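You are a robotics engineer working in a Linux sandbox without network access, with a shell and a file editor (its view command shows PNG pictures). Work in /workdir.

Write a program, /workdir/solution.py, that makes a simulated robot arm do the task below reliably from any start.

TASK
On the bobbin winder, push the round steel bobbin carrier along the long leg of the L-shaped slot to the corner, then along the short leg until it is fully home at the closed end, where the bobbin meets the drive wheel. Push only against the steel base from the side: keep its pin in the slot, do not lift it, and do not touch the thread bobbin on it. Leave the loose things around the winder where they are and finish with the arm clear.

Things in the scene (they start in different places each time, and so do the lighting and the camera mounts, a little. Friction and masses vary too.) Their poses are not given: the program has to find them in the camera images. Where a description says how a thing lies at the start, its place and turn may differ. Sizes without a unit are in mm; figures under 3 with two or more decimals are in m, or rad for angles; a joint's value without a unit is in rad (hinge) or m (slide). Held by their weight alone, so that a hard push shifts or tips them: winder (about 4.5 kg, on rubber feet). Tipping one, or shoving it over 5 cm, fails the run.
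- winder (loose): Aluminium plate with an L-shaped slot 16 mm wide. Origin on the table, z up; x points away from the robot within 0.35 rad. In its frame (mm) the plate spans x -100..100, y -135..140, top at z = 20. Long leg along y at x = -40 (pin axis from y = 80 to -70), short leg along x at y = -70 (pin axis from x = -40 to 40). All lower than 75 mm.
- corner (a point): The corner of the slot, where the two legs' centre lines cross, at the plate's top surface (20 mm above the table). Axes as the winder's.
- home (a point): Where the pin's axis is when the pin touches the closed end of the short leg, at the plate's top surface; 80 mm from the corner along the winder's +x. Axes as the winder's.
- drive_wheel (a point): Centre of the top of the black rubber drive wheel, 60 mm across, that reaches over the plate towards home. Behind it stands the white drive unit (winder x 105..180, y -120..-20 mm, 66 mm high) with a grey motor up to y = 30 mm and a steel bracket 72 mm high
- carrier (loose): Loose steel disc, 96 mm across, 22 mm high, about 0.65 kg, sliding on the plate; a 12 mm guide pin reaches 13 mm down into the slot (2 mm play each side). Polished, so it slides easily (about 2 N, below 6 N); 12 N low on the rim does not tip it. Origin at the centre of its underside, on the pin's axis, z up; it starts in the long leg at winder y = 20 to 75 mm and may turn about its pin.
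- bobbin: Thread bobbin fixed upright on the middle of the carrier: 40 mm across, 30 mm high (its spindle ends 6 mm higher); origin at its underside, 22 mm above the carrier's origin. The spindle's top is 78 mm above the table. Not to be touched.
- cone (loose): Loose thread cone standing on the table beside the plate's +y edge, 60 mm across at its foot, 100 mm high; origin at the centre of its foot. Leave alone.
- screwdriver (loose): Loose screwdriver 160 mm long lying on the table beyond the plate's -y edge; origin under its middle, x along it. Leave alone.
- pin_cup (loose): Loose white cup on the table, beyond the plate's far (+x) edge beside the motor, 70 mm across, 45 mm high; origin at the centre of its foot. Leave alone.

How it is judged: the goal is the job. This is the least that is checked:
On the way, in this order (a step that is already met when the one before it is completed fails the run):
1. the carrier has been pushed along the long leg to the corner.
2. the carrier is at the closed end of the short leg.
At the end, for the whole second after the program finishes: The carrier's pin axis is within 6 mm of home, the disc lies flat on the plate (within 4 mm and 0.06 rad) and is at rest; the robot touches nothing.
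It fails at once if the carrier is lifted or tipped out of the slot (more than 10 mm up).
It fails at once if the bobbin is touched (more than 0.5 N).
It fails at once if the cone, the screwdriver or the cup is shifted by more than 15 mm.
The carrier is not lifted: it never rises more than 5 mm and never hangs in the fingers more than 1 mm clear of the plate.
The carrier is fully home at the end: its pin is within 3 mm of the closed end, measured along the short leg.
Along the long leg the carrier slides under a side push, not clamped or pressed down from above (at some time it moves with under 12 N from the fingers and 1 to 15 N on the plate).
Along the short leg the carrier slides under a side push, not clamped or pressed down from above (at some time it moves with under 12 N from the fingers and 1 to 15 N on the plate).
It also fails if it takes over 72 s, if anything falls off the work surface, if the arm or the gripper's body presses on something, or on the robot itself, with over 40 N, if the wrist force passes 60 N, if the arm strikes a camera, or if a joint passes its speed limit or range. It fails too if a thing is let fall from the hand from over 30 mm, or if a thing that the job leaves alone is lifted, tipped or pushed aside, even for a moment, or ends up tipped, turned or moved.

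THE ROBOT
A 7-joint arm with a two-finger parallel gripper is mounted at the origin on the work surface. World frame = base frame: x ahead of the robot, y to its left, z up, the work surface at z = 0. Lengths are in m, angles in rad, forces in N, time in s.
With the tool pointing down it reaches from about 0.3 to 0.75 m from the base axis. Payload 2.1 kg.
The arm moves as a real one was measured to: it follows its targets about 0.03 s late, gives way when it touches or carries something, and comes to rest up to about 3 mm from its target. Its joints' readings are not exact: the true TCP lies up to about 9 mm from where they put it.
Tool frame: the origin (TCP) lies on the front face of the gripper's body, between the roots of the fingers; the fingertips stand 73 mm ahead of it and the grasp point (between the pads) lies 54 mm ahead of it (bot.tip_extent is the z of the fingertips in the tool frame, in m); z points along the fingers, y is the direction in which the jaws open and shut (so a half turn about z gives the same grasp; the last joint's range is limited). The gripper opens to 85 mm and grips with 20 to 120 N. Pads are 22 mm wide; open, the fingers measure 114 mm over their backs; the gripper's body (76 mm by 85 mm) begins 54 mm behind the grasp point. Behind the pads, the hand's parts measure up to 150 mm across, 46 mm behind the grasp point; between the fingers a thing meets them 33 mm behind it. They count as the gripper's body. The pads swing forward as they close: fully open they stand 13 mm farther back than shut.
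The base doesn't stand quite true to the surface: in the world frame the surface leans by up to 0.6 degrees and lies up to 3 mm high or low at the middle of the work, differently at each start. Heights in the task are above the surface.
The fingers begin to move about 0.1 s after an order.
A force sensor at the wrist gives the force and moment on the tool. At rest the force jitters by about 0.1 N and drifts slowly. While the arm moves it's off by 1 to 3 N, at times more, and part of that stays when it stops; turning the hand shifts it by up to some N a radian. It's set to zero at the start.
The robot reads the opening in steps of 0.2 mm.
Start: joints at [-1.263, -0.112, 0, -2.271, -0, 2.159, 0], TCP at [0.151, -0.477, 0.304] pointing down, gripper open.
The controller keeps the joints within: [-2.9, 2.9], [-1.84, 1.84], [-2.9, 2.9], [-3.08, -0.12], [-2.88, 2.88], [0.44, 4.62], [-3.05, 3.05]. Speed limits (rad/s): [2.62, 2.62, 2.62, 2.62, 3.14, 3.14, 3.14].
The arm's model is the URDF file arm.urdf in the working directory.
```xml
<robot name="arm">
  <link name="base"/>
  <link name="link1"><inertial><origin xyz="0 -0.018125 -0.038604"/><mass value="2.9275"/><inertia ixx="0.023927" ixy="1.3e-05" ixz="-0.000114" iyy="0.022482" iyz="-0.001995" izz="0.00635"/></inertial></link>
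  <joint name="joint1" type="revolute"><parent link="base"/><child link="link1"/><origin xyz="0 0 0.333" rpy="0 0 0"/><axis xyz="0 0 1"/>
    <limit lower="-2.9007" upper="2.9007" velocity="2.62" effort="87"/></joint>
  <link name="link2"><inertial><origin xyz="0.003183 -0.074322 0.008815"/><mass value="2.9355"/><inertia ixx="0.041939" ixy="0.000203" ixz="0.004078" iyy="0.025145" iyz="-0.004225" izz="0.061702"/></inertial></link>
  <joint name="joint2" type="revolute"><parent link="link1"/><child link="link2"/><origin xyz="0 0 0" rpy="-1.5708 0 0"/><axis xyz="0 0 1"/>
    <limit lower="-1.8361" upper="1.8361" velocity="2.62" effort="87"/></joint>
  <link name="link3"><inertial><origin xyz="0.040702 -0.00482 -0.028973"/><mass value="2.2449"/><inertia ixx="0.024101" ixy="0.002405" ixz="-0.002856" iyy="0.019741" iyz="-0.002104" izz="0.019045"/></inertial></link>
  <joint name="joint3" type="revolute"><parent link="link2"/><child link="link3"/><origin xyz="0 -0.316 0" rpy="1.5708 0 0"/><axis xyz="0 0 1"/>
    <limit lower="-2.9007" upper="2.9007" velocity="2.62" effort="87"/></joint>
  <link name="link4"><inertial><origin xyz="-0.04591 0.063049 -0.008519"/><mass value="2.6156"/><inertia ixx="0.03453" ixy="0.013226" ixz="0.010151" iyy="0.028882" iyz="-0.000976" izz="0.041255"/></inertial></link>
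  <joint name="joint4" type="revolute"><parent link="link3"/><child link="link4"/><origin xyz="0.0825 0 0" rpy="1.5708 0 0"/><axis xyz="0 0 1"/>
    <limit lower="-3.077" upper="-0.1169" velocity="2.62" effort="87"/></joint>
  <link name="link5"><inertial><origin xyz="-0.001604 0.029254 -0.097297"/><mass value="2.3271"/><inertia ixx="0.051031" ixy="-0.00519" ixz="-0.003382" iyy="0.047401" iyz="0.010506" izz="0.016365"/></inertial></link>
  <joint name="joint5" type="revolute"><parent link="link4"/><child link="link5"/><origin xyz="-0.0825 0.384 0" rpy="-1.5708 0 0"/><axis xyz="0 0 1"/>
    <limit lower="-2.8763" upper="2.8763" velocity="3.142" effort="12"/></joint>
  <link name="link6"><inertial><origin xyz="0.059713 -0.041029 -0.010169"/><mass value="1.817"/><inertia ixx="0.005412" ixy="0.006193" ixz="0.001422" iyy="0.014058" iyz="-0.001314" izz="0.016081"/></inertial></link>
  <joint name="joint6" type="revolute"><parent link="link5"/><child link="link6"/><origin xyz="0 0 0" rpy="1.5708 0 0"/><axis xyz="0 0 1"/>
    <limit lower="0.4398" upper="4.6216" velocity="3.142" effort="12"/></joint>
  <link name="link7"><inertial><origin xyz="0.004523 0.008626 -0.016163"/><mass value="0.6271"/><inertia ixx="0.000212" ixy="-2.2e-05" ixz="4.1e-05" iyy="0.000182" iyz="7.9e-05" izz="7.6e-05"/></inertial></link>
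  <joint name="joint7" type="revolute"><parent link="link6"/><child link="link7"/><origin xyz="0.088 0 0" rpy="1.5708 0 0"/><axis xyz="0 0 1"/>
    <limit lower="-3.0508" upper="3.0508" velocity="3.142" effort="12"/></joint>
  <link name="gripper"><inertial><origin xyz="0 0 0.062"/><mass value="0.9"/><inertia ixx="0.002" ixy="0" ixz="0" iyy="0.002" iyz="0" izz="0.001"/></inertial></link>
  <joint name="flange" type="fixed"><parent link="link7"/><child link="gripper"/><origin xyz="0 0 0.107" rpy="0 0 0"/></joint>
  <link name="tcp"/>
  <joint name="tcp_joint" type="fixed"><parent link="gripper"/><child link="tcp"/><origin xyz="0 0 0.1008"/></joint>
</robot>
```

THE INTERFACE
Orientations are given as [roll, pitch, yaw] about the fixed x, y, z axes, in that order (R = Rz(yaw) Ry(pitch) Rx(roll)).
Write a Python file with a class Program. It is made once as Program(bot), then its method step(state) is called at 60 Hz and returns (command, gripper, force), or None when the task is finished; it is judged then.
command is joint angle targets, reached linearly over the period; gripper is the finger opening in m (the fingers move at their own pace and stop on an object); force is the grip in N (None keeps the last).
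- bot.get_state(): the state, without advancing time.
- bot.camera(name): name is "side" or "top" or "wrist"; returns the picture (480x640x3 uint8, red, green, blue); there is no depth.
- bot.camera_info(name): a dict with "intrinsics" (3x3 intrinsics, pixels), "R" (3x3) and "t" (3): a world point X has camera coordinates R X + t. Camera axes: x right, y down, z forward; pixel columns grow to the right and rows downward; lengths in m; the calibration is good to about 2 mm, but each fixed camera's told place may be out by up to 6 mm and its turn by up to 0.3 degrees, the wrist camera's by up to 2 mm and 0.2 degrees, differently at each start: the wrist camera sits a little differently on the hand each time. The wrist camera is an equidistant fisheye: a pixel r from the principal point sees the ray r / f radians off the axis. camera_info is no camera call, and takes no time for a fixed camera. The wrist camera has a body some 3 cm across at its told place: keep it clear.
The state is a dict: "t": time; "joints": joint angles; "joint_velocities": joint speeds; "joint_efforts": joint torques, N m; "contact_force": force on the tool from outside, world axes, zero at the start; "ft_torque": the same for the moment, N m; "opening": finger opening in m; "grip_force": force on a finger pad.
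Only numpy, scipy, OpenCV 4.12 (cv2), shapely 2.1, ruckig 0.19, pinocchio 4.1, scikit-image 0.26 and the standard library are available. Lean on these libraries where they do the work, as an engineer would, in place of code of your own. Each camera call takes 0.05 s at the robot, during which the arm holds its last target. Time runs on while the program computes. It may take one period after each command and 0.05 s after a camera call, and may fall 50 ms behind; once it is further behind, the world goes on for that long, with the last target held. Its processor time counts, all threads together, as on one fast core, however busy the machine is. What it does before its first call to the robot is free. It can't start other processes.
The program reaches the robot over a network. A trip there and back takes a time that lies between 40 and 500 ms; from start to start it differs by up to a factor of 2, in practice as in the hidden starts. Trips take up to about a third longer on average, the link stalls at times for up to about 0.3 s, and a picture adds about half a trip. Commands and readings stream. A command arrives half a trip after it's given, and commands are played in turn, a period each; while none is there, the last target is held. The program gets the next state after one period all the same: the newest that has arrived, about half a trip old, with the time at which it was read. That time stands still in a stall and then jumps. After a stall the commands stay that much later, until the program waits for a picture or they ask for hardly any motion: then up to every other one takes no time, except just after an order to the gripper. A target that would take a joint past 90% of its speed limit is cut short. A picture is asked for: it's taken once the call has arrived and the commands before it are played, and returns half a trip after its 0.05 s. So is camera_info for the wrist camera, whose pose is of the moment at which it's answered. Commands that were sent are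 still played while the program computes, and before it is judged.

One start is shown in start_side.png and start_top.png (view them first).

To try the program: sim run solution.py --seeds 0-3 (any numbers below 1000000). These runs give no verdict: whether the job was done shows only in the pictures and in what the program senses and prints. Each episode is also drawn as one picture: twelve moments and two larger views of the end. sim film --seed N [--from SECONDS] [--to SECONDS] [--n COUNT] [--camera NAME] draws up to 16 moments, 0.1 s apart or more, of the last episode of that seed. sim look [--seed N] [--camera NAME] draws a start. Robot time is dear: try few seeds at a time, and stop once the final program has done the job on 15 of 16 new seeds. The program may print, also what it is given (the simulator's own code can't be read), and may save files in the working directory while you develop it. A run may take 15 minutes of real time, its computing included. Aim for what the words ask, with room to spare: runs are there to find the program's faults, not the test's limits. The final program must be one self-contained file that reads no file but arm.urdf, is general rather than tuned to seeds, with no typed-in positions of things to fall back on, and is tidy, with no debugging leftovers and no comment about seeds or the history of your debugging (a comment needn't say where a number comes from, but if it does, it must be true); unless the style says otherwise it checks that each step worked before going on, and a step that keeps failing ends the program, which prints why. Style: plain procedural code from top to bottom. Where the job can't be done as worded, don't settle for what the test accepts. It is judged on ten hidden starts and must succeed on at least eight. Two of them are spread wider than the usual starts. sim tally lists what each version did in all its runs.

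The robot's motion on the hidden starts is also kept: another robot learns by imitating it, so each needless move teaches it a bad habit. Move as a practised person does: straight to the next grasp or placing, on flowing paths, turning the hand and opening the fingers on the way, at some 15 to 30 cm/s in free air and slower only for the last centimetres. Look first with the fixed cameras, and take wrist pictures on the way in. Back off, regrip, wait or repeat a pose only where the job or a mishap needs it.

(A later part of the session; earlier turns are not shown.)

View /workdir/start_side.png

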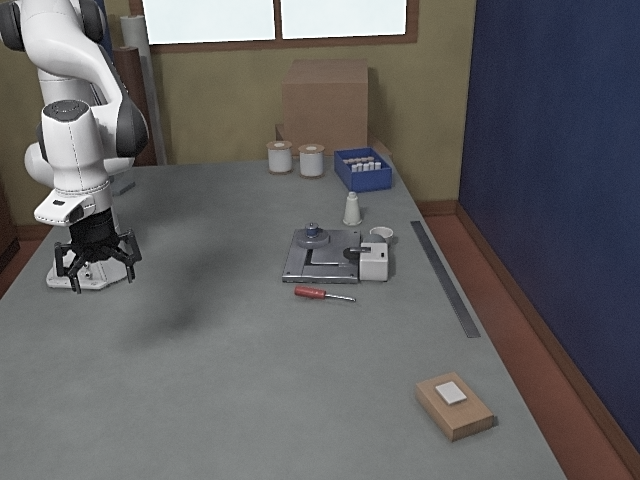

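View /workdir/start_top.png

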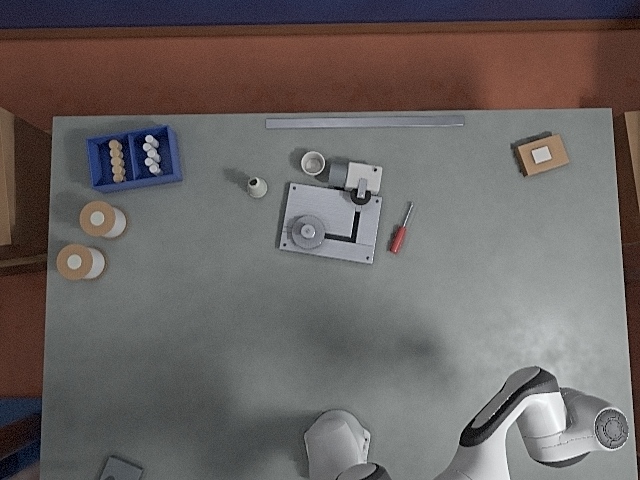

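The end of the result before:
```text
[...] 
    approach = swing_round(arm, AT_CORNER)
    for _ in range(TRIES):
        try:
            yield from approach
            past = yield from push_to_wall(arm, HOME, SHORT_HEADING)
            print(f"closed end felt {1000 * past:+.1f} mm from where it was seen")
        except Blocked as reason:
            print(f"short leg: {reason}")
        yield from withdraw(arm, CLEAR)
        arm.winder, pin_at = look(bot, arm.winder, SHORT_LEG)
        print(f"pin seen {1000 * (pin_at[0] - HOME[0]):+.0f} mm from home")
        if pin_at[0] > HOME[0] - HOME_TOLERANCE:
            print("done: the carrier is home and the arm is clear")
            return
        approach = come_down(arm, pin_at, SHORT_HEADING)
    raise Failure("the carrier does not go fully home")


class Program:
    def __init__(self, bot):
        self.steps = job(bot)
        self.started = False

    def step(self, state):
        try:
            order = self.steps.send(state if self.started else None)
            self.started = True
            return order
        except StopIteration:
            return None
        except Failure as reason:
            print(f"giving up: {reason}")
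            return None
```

```bash
cd /workdir; sim run solution.py --seeds 100-105
```

```text
seed 100: ran (13.65 s, 0.18 s of it while the program computed)
  peaks (forces smoothed over 0.04 s; joint_speed as a share of its limit): {'wrist_N': 7.58, 'joint_speed': 0.58}
  printed:
    corner felt +0.2 mm from where it was seen
    closed end felt -0.3 mm from where it was seen
    pin seen +1 mm from home
    done: the carrier is home and the arm is clear
seed 101: ran (13.47 s, 0.12 s of it while the program computed)
  peaks (forces smoothed over 0.04 s; joint_speed as a share of its limit): {'wrist_N': 8.83, 'joint_speed': 0.62}
  printed:
    corner felt -0.5 mm from where it was seen
    closed end felt -1.1 mm from where it was seen
    pin seen +1 mm from home
    done: the carrier is home and the arm is clear
seed 102: ran (13.37 s, 0.18 s of it while the program computed)
  peaks (forces smoothed over 0.04 s; joint_speed as a share of its limit): {'wrist_N': 9.6, 'joint_speed': 0.64}
  printed:
    corner felt +2.0 mm from where it was seen
    closed end felt -0.9 mm from where it was seen
    pin seen +1 mm from home
    done: the carrier is home and the arm is clear
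seed 103: ran (12.02 s, 0.18 s of it while the program computed)
  peaks (forces smoothed over 0.04 s; joint_speed as a share of its limit): {'wrist_N': 7.97, 'joint_speed': 0.64}
  printed:
    corner felt -0.6 mm from where it was seen
    closed end felt -1.3 mm from where it was seen
    pin seen +1 mm from home
    done: the carrier is home and the arm is clear
seed 104: ran (13.53 s, 0.27 s of it while the program computed)
  peaks (forces smoothed over 0.04 s; joint_speed as a share of its limit): {'wrist_N': 8.0, 'joint_speed': 0.6}
  printed:
    corner felt +0.2 mm from where it was seen
    closed end felt +0.0 mm from where it was seen
    pin seen +1 mm from home
    done: the carrier is home and the arm is clear
seed 105: ran (13.33 s, 0.24 s of it while the program computed)
  peaks (forces smoothed over 0.04 s; joint_speed as a share of its limit): {'wrist_N': 7.38, 'joint_speed': 0.62}
  printed:
    corner felt +3.4 mm from where it was seen
    closed end felt -3.1 mm from where it was seen
    pin seen +2 mm from home
    done: the carrier is home and the arm is clear
seed 100 drawn, picture: /workdir/pics/film_25_100.png
seed 101 drawn, picture: /workdir/pics/film_25_101.png
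seed 102 drawn, picture: /workdir/pics/film_25_102.png
seed 103 drawn, picture: /workdir/pics/film_25_103.png
seed 104 drawn, picture: /workdir/pics/film_25_104.png
seed 105 drawn, picture: /workdir/pics/film_25_105.png
6 run
```

View /workdir/pics/film_25_105.png

```bash
cd /workdir; sim film --seed 102 --from 4.5 --to 12 --n 16 --camera wrist
```

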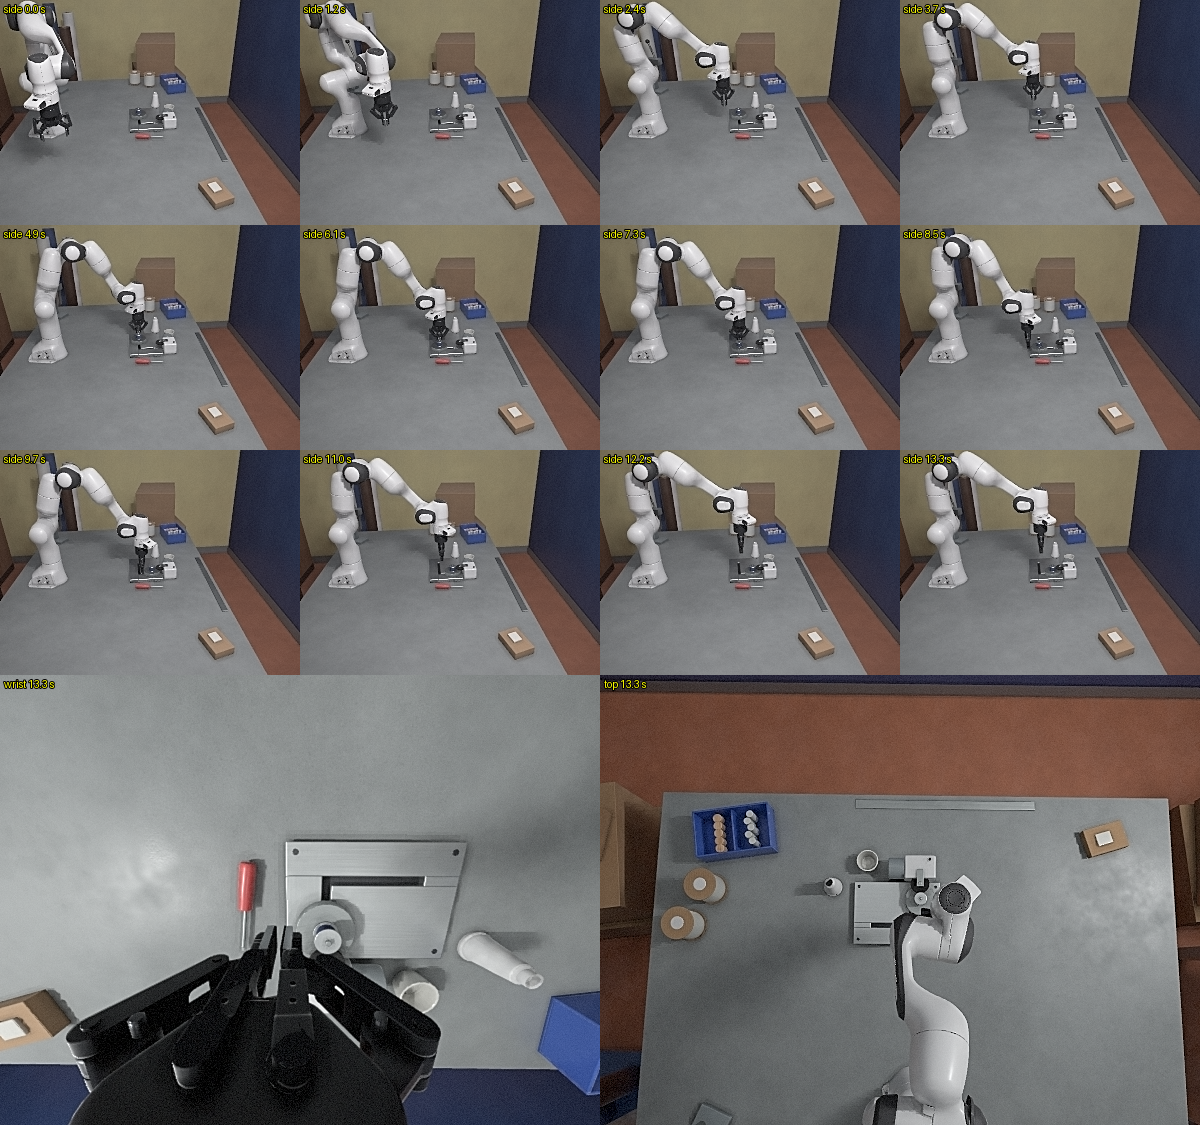

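```text
picture: /workdir/pics/part_0_102.png
```

View /workdir/pics/part_0_102.png

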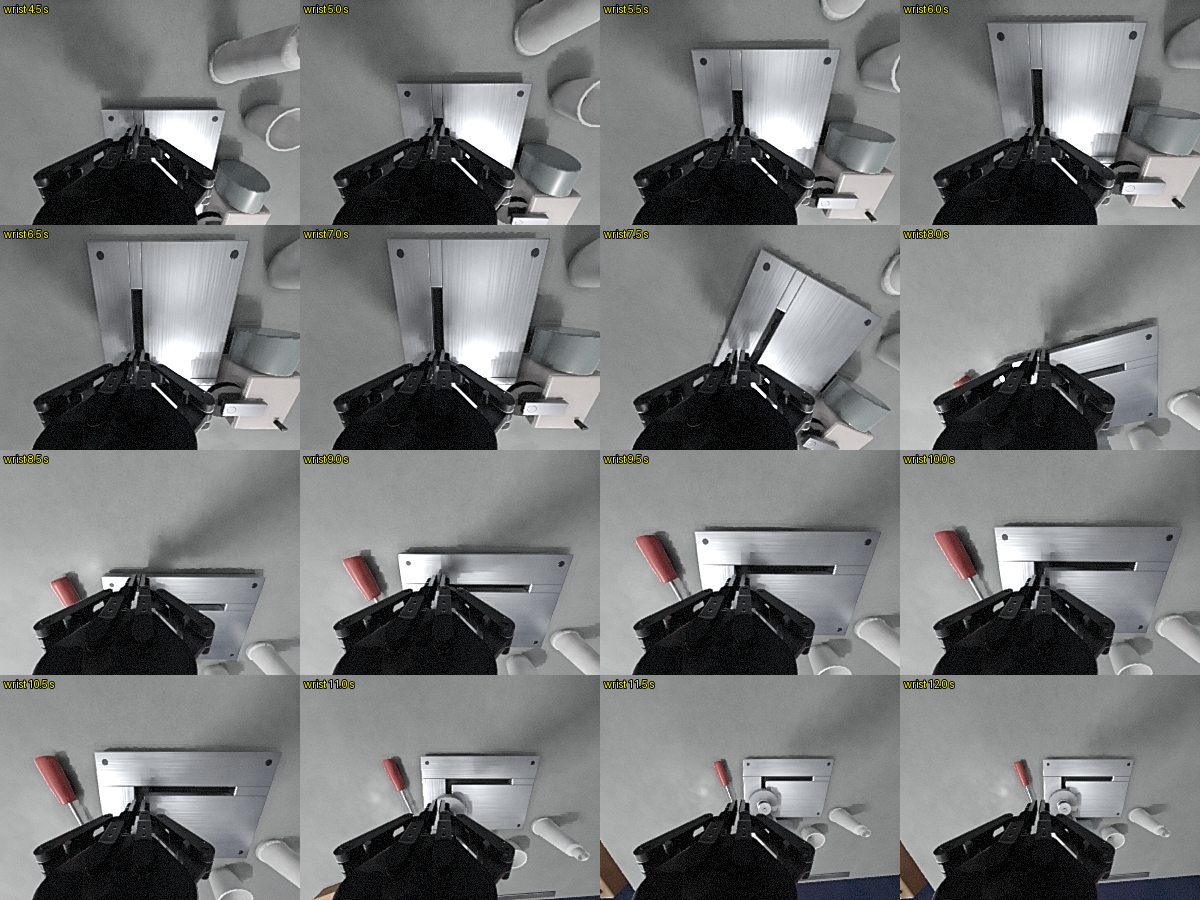

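```bash
cd /workdir; p=$(sim film --seed 105 --from 9.2 --to 9.9 --n 2 --camera side | awk '{print $2}'); python3 -c "
import cv2;im=cv2.imread('$p');print(im.shape)
h=im.shape[0];w=h*4//3
cv2.imwrite('pics/z.png',cv2.hconcat([cv2.resize(im[int(.33*h):int(.63*h),k*w+int(.38*w):k*w+int(.63*w)],(750,675),interpolation=cv2.INTER_CUBIC) for k in range(min(2,im.shape[1]//w))]))"; sim run solution.py --seeds 106-110; sim run solution.py --seeds 111-115
```

View /workdir/pics/z.png

```text
(450, 1200, 3)
seed 106: ran (12.96 s, 0.12 s of it while the program computed)
  peaks (forces smoothed over 0.04 s; joint_speed as a share of its limit): {'wrist_N': 10.01, 'joint_speed': 0.63}
  printed:
    corner felt +0.9 mm from where it was seen
    closed end felt -0.6 mm from where it was seen
    pin seen +1 mm from home
    done: the carrier is home and the arm is clear
seed 107: ran (13.07 s, 0.19 s of it while the program computed)
  peaks (forces smoothed over 0.04 s; joint_speed as a share of its limit): {'wrist_N': 7.12, 'joint_speed': 0.62}
  printed:
    corner felt +1.1 mm from where it was seen
    closed end felt -1.0 mm from where it was seen
    pin seen +1 mm from home
    done: the carrier is home and the arm is clear
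seed 108: ran (12.87 s, 0.15 s of it while the program computed)
  peaks (forces smoothed over 0.04 s; joint_speed as a share of its limit): {'wrist_N': 10.47, 'joint_speed': 0.62}
  printed:
    corner felt -0.0 mm from where it was seen
    closed end felt -0.7 mm from where it was seen
    pin seen +1 mm from home
    done: the carrier is home and the arm is clear
seed 109: ran (13.03 s, 0.28 s of it while the program computed)
  peaks (forces smoothed over 0.04 s; joint_speed as a share of its limit): {'wrist_N': 9.12, 'joint_speed': 0.61}
  printed:
    corner felt +1.1 mm from where it was seen
    closed end felt -2.8 mm from where it was seen
    pin seen +1 mm from home
    done: the carrier is home and the arm is clear
seed 110: ran (13.88 s, 0.23 s of it while the program computed)
  peaks (forces smoothed over 0.04 s; joint_speed as a share of its limit): {'wrist_N': 8.41, 'joint_speed': 0.6}
  printed:
    corner felt -0.3 mm from where it was seen
    closed end felt -0.8 mm from where it was seen
    pin seen +1 mm from home
    done: the carrier is home and the arm is clear
seed 106 drawn, picture: /workdir/pics/film_30_106.png
seed 107 drawn, picture: /workdir/pics/film_30_107.png
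seed 108 drawn, picture: /workdir/pics/film_30_108.png
seed 109 drawn, picture: /workdir/pics/film_30_109.png
seed 110 drawn, picture: /workdir/pics/film_30_110.png
5 run
seed 111: ran (12.85 s, 0.22 s of it while the program computed)
  peaks (forces smoothed over 0.04 s; joint_speed as a share of its limit): {'wrist_N': 8.05, 'joint_speed': 0.62}
  printed:
    corner felt +0.2 mm from where it was seen
    closed end felt -1.4 mm from where it was seen
    pin seen +0 mm from home
    done: the carrier is home and the arm is clear
seed 112: ran (13.17 s, 0.18 s of it while the program computed)
  peaks (forces smoothed over 0.04 s; joint_speed as a share of its limit): {'wrist_N': 7.84, 'joint_speed': 0.6}
  printed:
    corner felt +1.2 mm from where it was seen
    closed end felt -1.5 mm from where it was seen
    pin seen +0 mm from home
    done: the carrier is home and the arm is clear
seed 113: ran (13.32 s, 0.14 s of it while the program computed)
  peaks (forces smoothed over 0.04 s; joint_speed as a share of its limit): {'wrist_N': 6.79, 'joint_speed': 0.62}
  printed:
    corner felt +2.6 mm from where it was seen
    closed end felt -1.2 mm from where it was seen
    pin seen +1 mm from home
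    done: the carrier is home and the arm is clear
seed 114: ran (13.22 s, 0.12 s of it while the program computed)
  peaks (forces smoothed over 0.04 s; joint_speed as a share of its limit): {'wrist_N': 7.73, 'joint_speed': 0.62}
  printed:
    corner felt +0.0 mm from where it was seen
    closed end felt -0.5 mm from where it was seen
    pin seen +1 mm from home
    done: the carrier is home and the arm is clear
seed 115: ran (13.1 s, 0.23 s of it while the program computed)
  peaks (forces smoothed over 0.04 s; joint_speed as a share of its limit): {'wrist_N': 8.69, 'joint_speed': 0.64}
  printed:
    corner felt +1.7 mm from where it was seen
    closed end felt -0.5 mm from where it was seen
    pin seen +1 mm from home
    done: the carrier is home and the arm is clear
seed 111 drawn, picture: /workdir/pics/film_35_111.png
seed 112 drawn, picture: /workdir/pics/film_35_112.png
seed 113 drawn, picture: /workdir/pics/film_35_113.png
seed 114 drawn, picture: /workdir/pics/film_35_114.png
seed 115 drawn, picture: /workdir/pics/film_35_115.png
5 run
```

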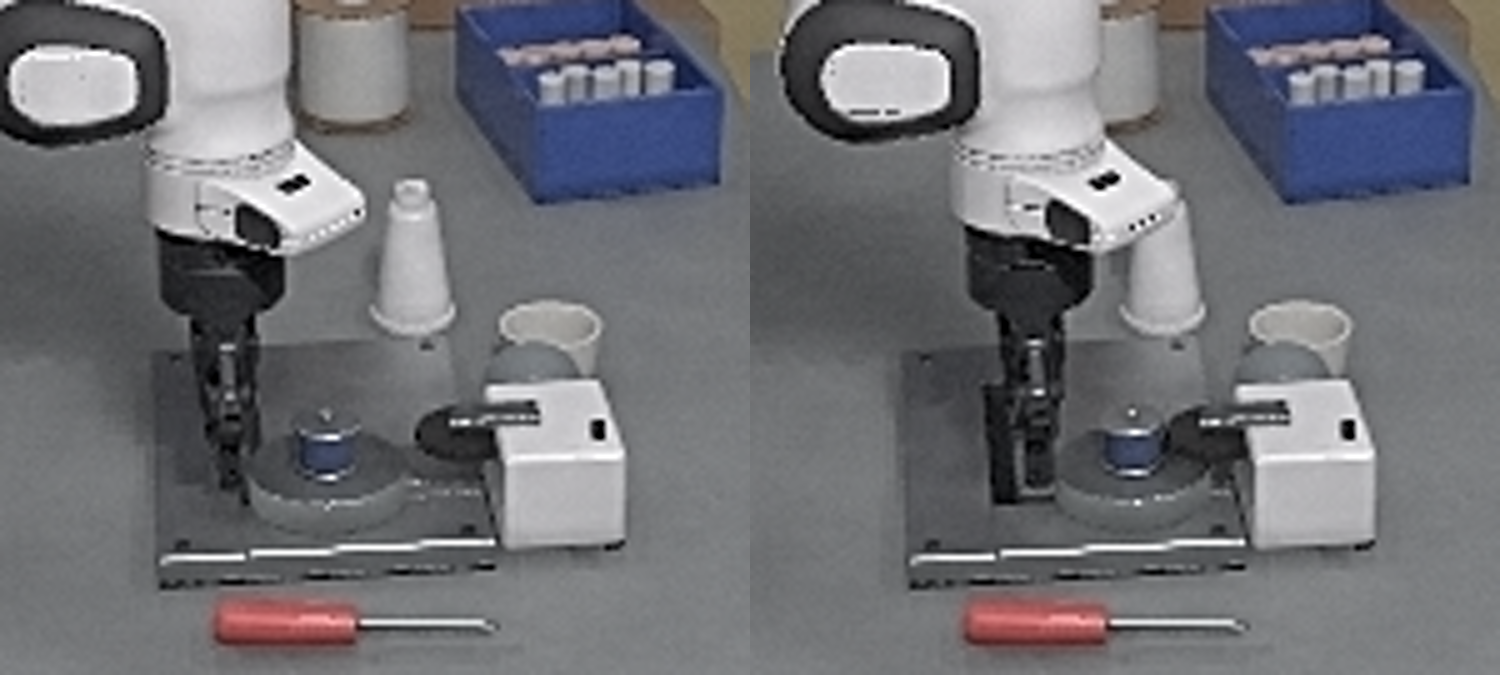

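```bash
cd /workdir; python3 -c "
import cv2,glob,numpy as np
T=[cv2.imread(glob.glob('pics/film_*_%d.png'%s)[0])[790:1050,190:570] for s in range(100,116)]
cv2.imwrite('pics/z.png',np.vstack([np.hstack(T[i:i+4]) for i in range(0,16,4)]))"; sim tally; rm -rf __pycache__ data dev; ls
```

View /workdir/pics/z.png

```text
version 1, dev/probe.py: 8 runs, on seeds 0-7; peak wrist force 0 N, highest fall 0 mm, largest shift of a thing to be left alone 0 mm
version 2, dev/probe2.py: 3 runs, on seeds 1-2,6; peak wrist force 2 N, highest fall 0 mm, largest shift of a thing to be left alone 0 mm
version 3, dev/logged.py: 3 runs, on seeds 0-2; peak wrist force 13 N, highest fall 0 mm, largest shift of a thing to be left alone 0 mm
version 4, dev/logged.py: 4 runs, on seeds 3-6; peak wrist force 8 N, highest fall 0 mm, largest shift of a thing to be left alone 0 mm
version 5, dev/logged.py: 1 runs, on seeds 7; peak wrist force 7 N, highest fall 0 mm, largest shift of a thing to be left alone 0 mm
version 6, solution.py as it stands: 16 runs, on seeds 100-115; peak wrist force 10 N, highest fall 0 mm, largest shift of a thing to be left alone 0 mm
arm.urdf
pics
solution.py
start_side.png
start_top.png
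```

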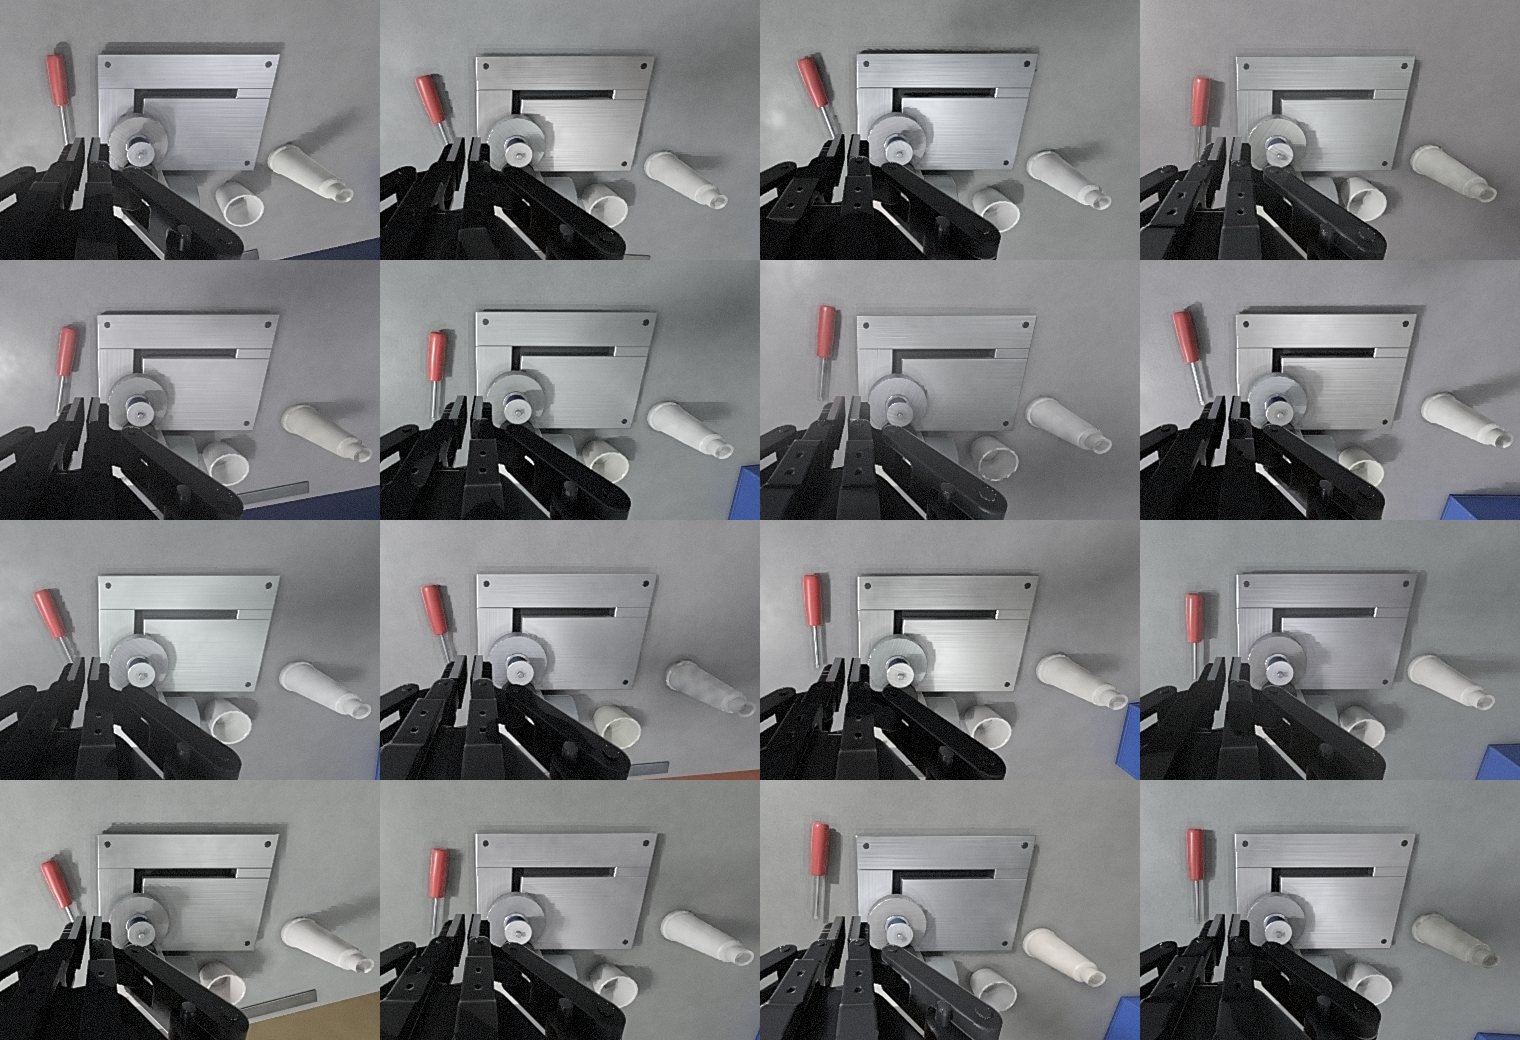

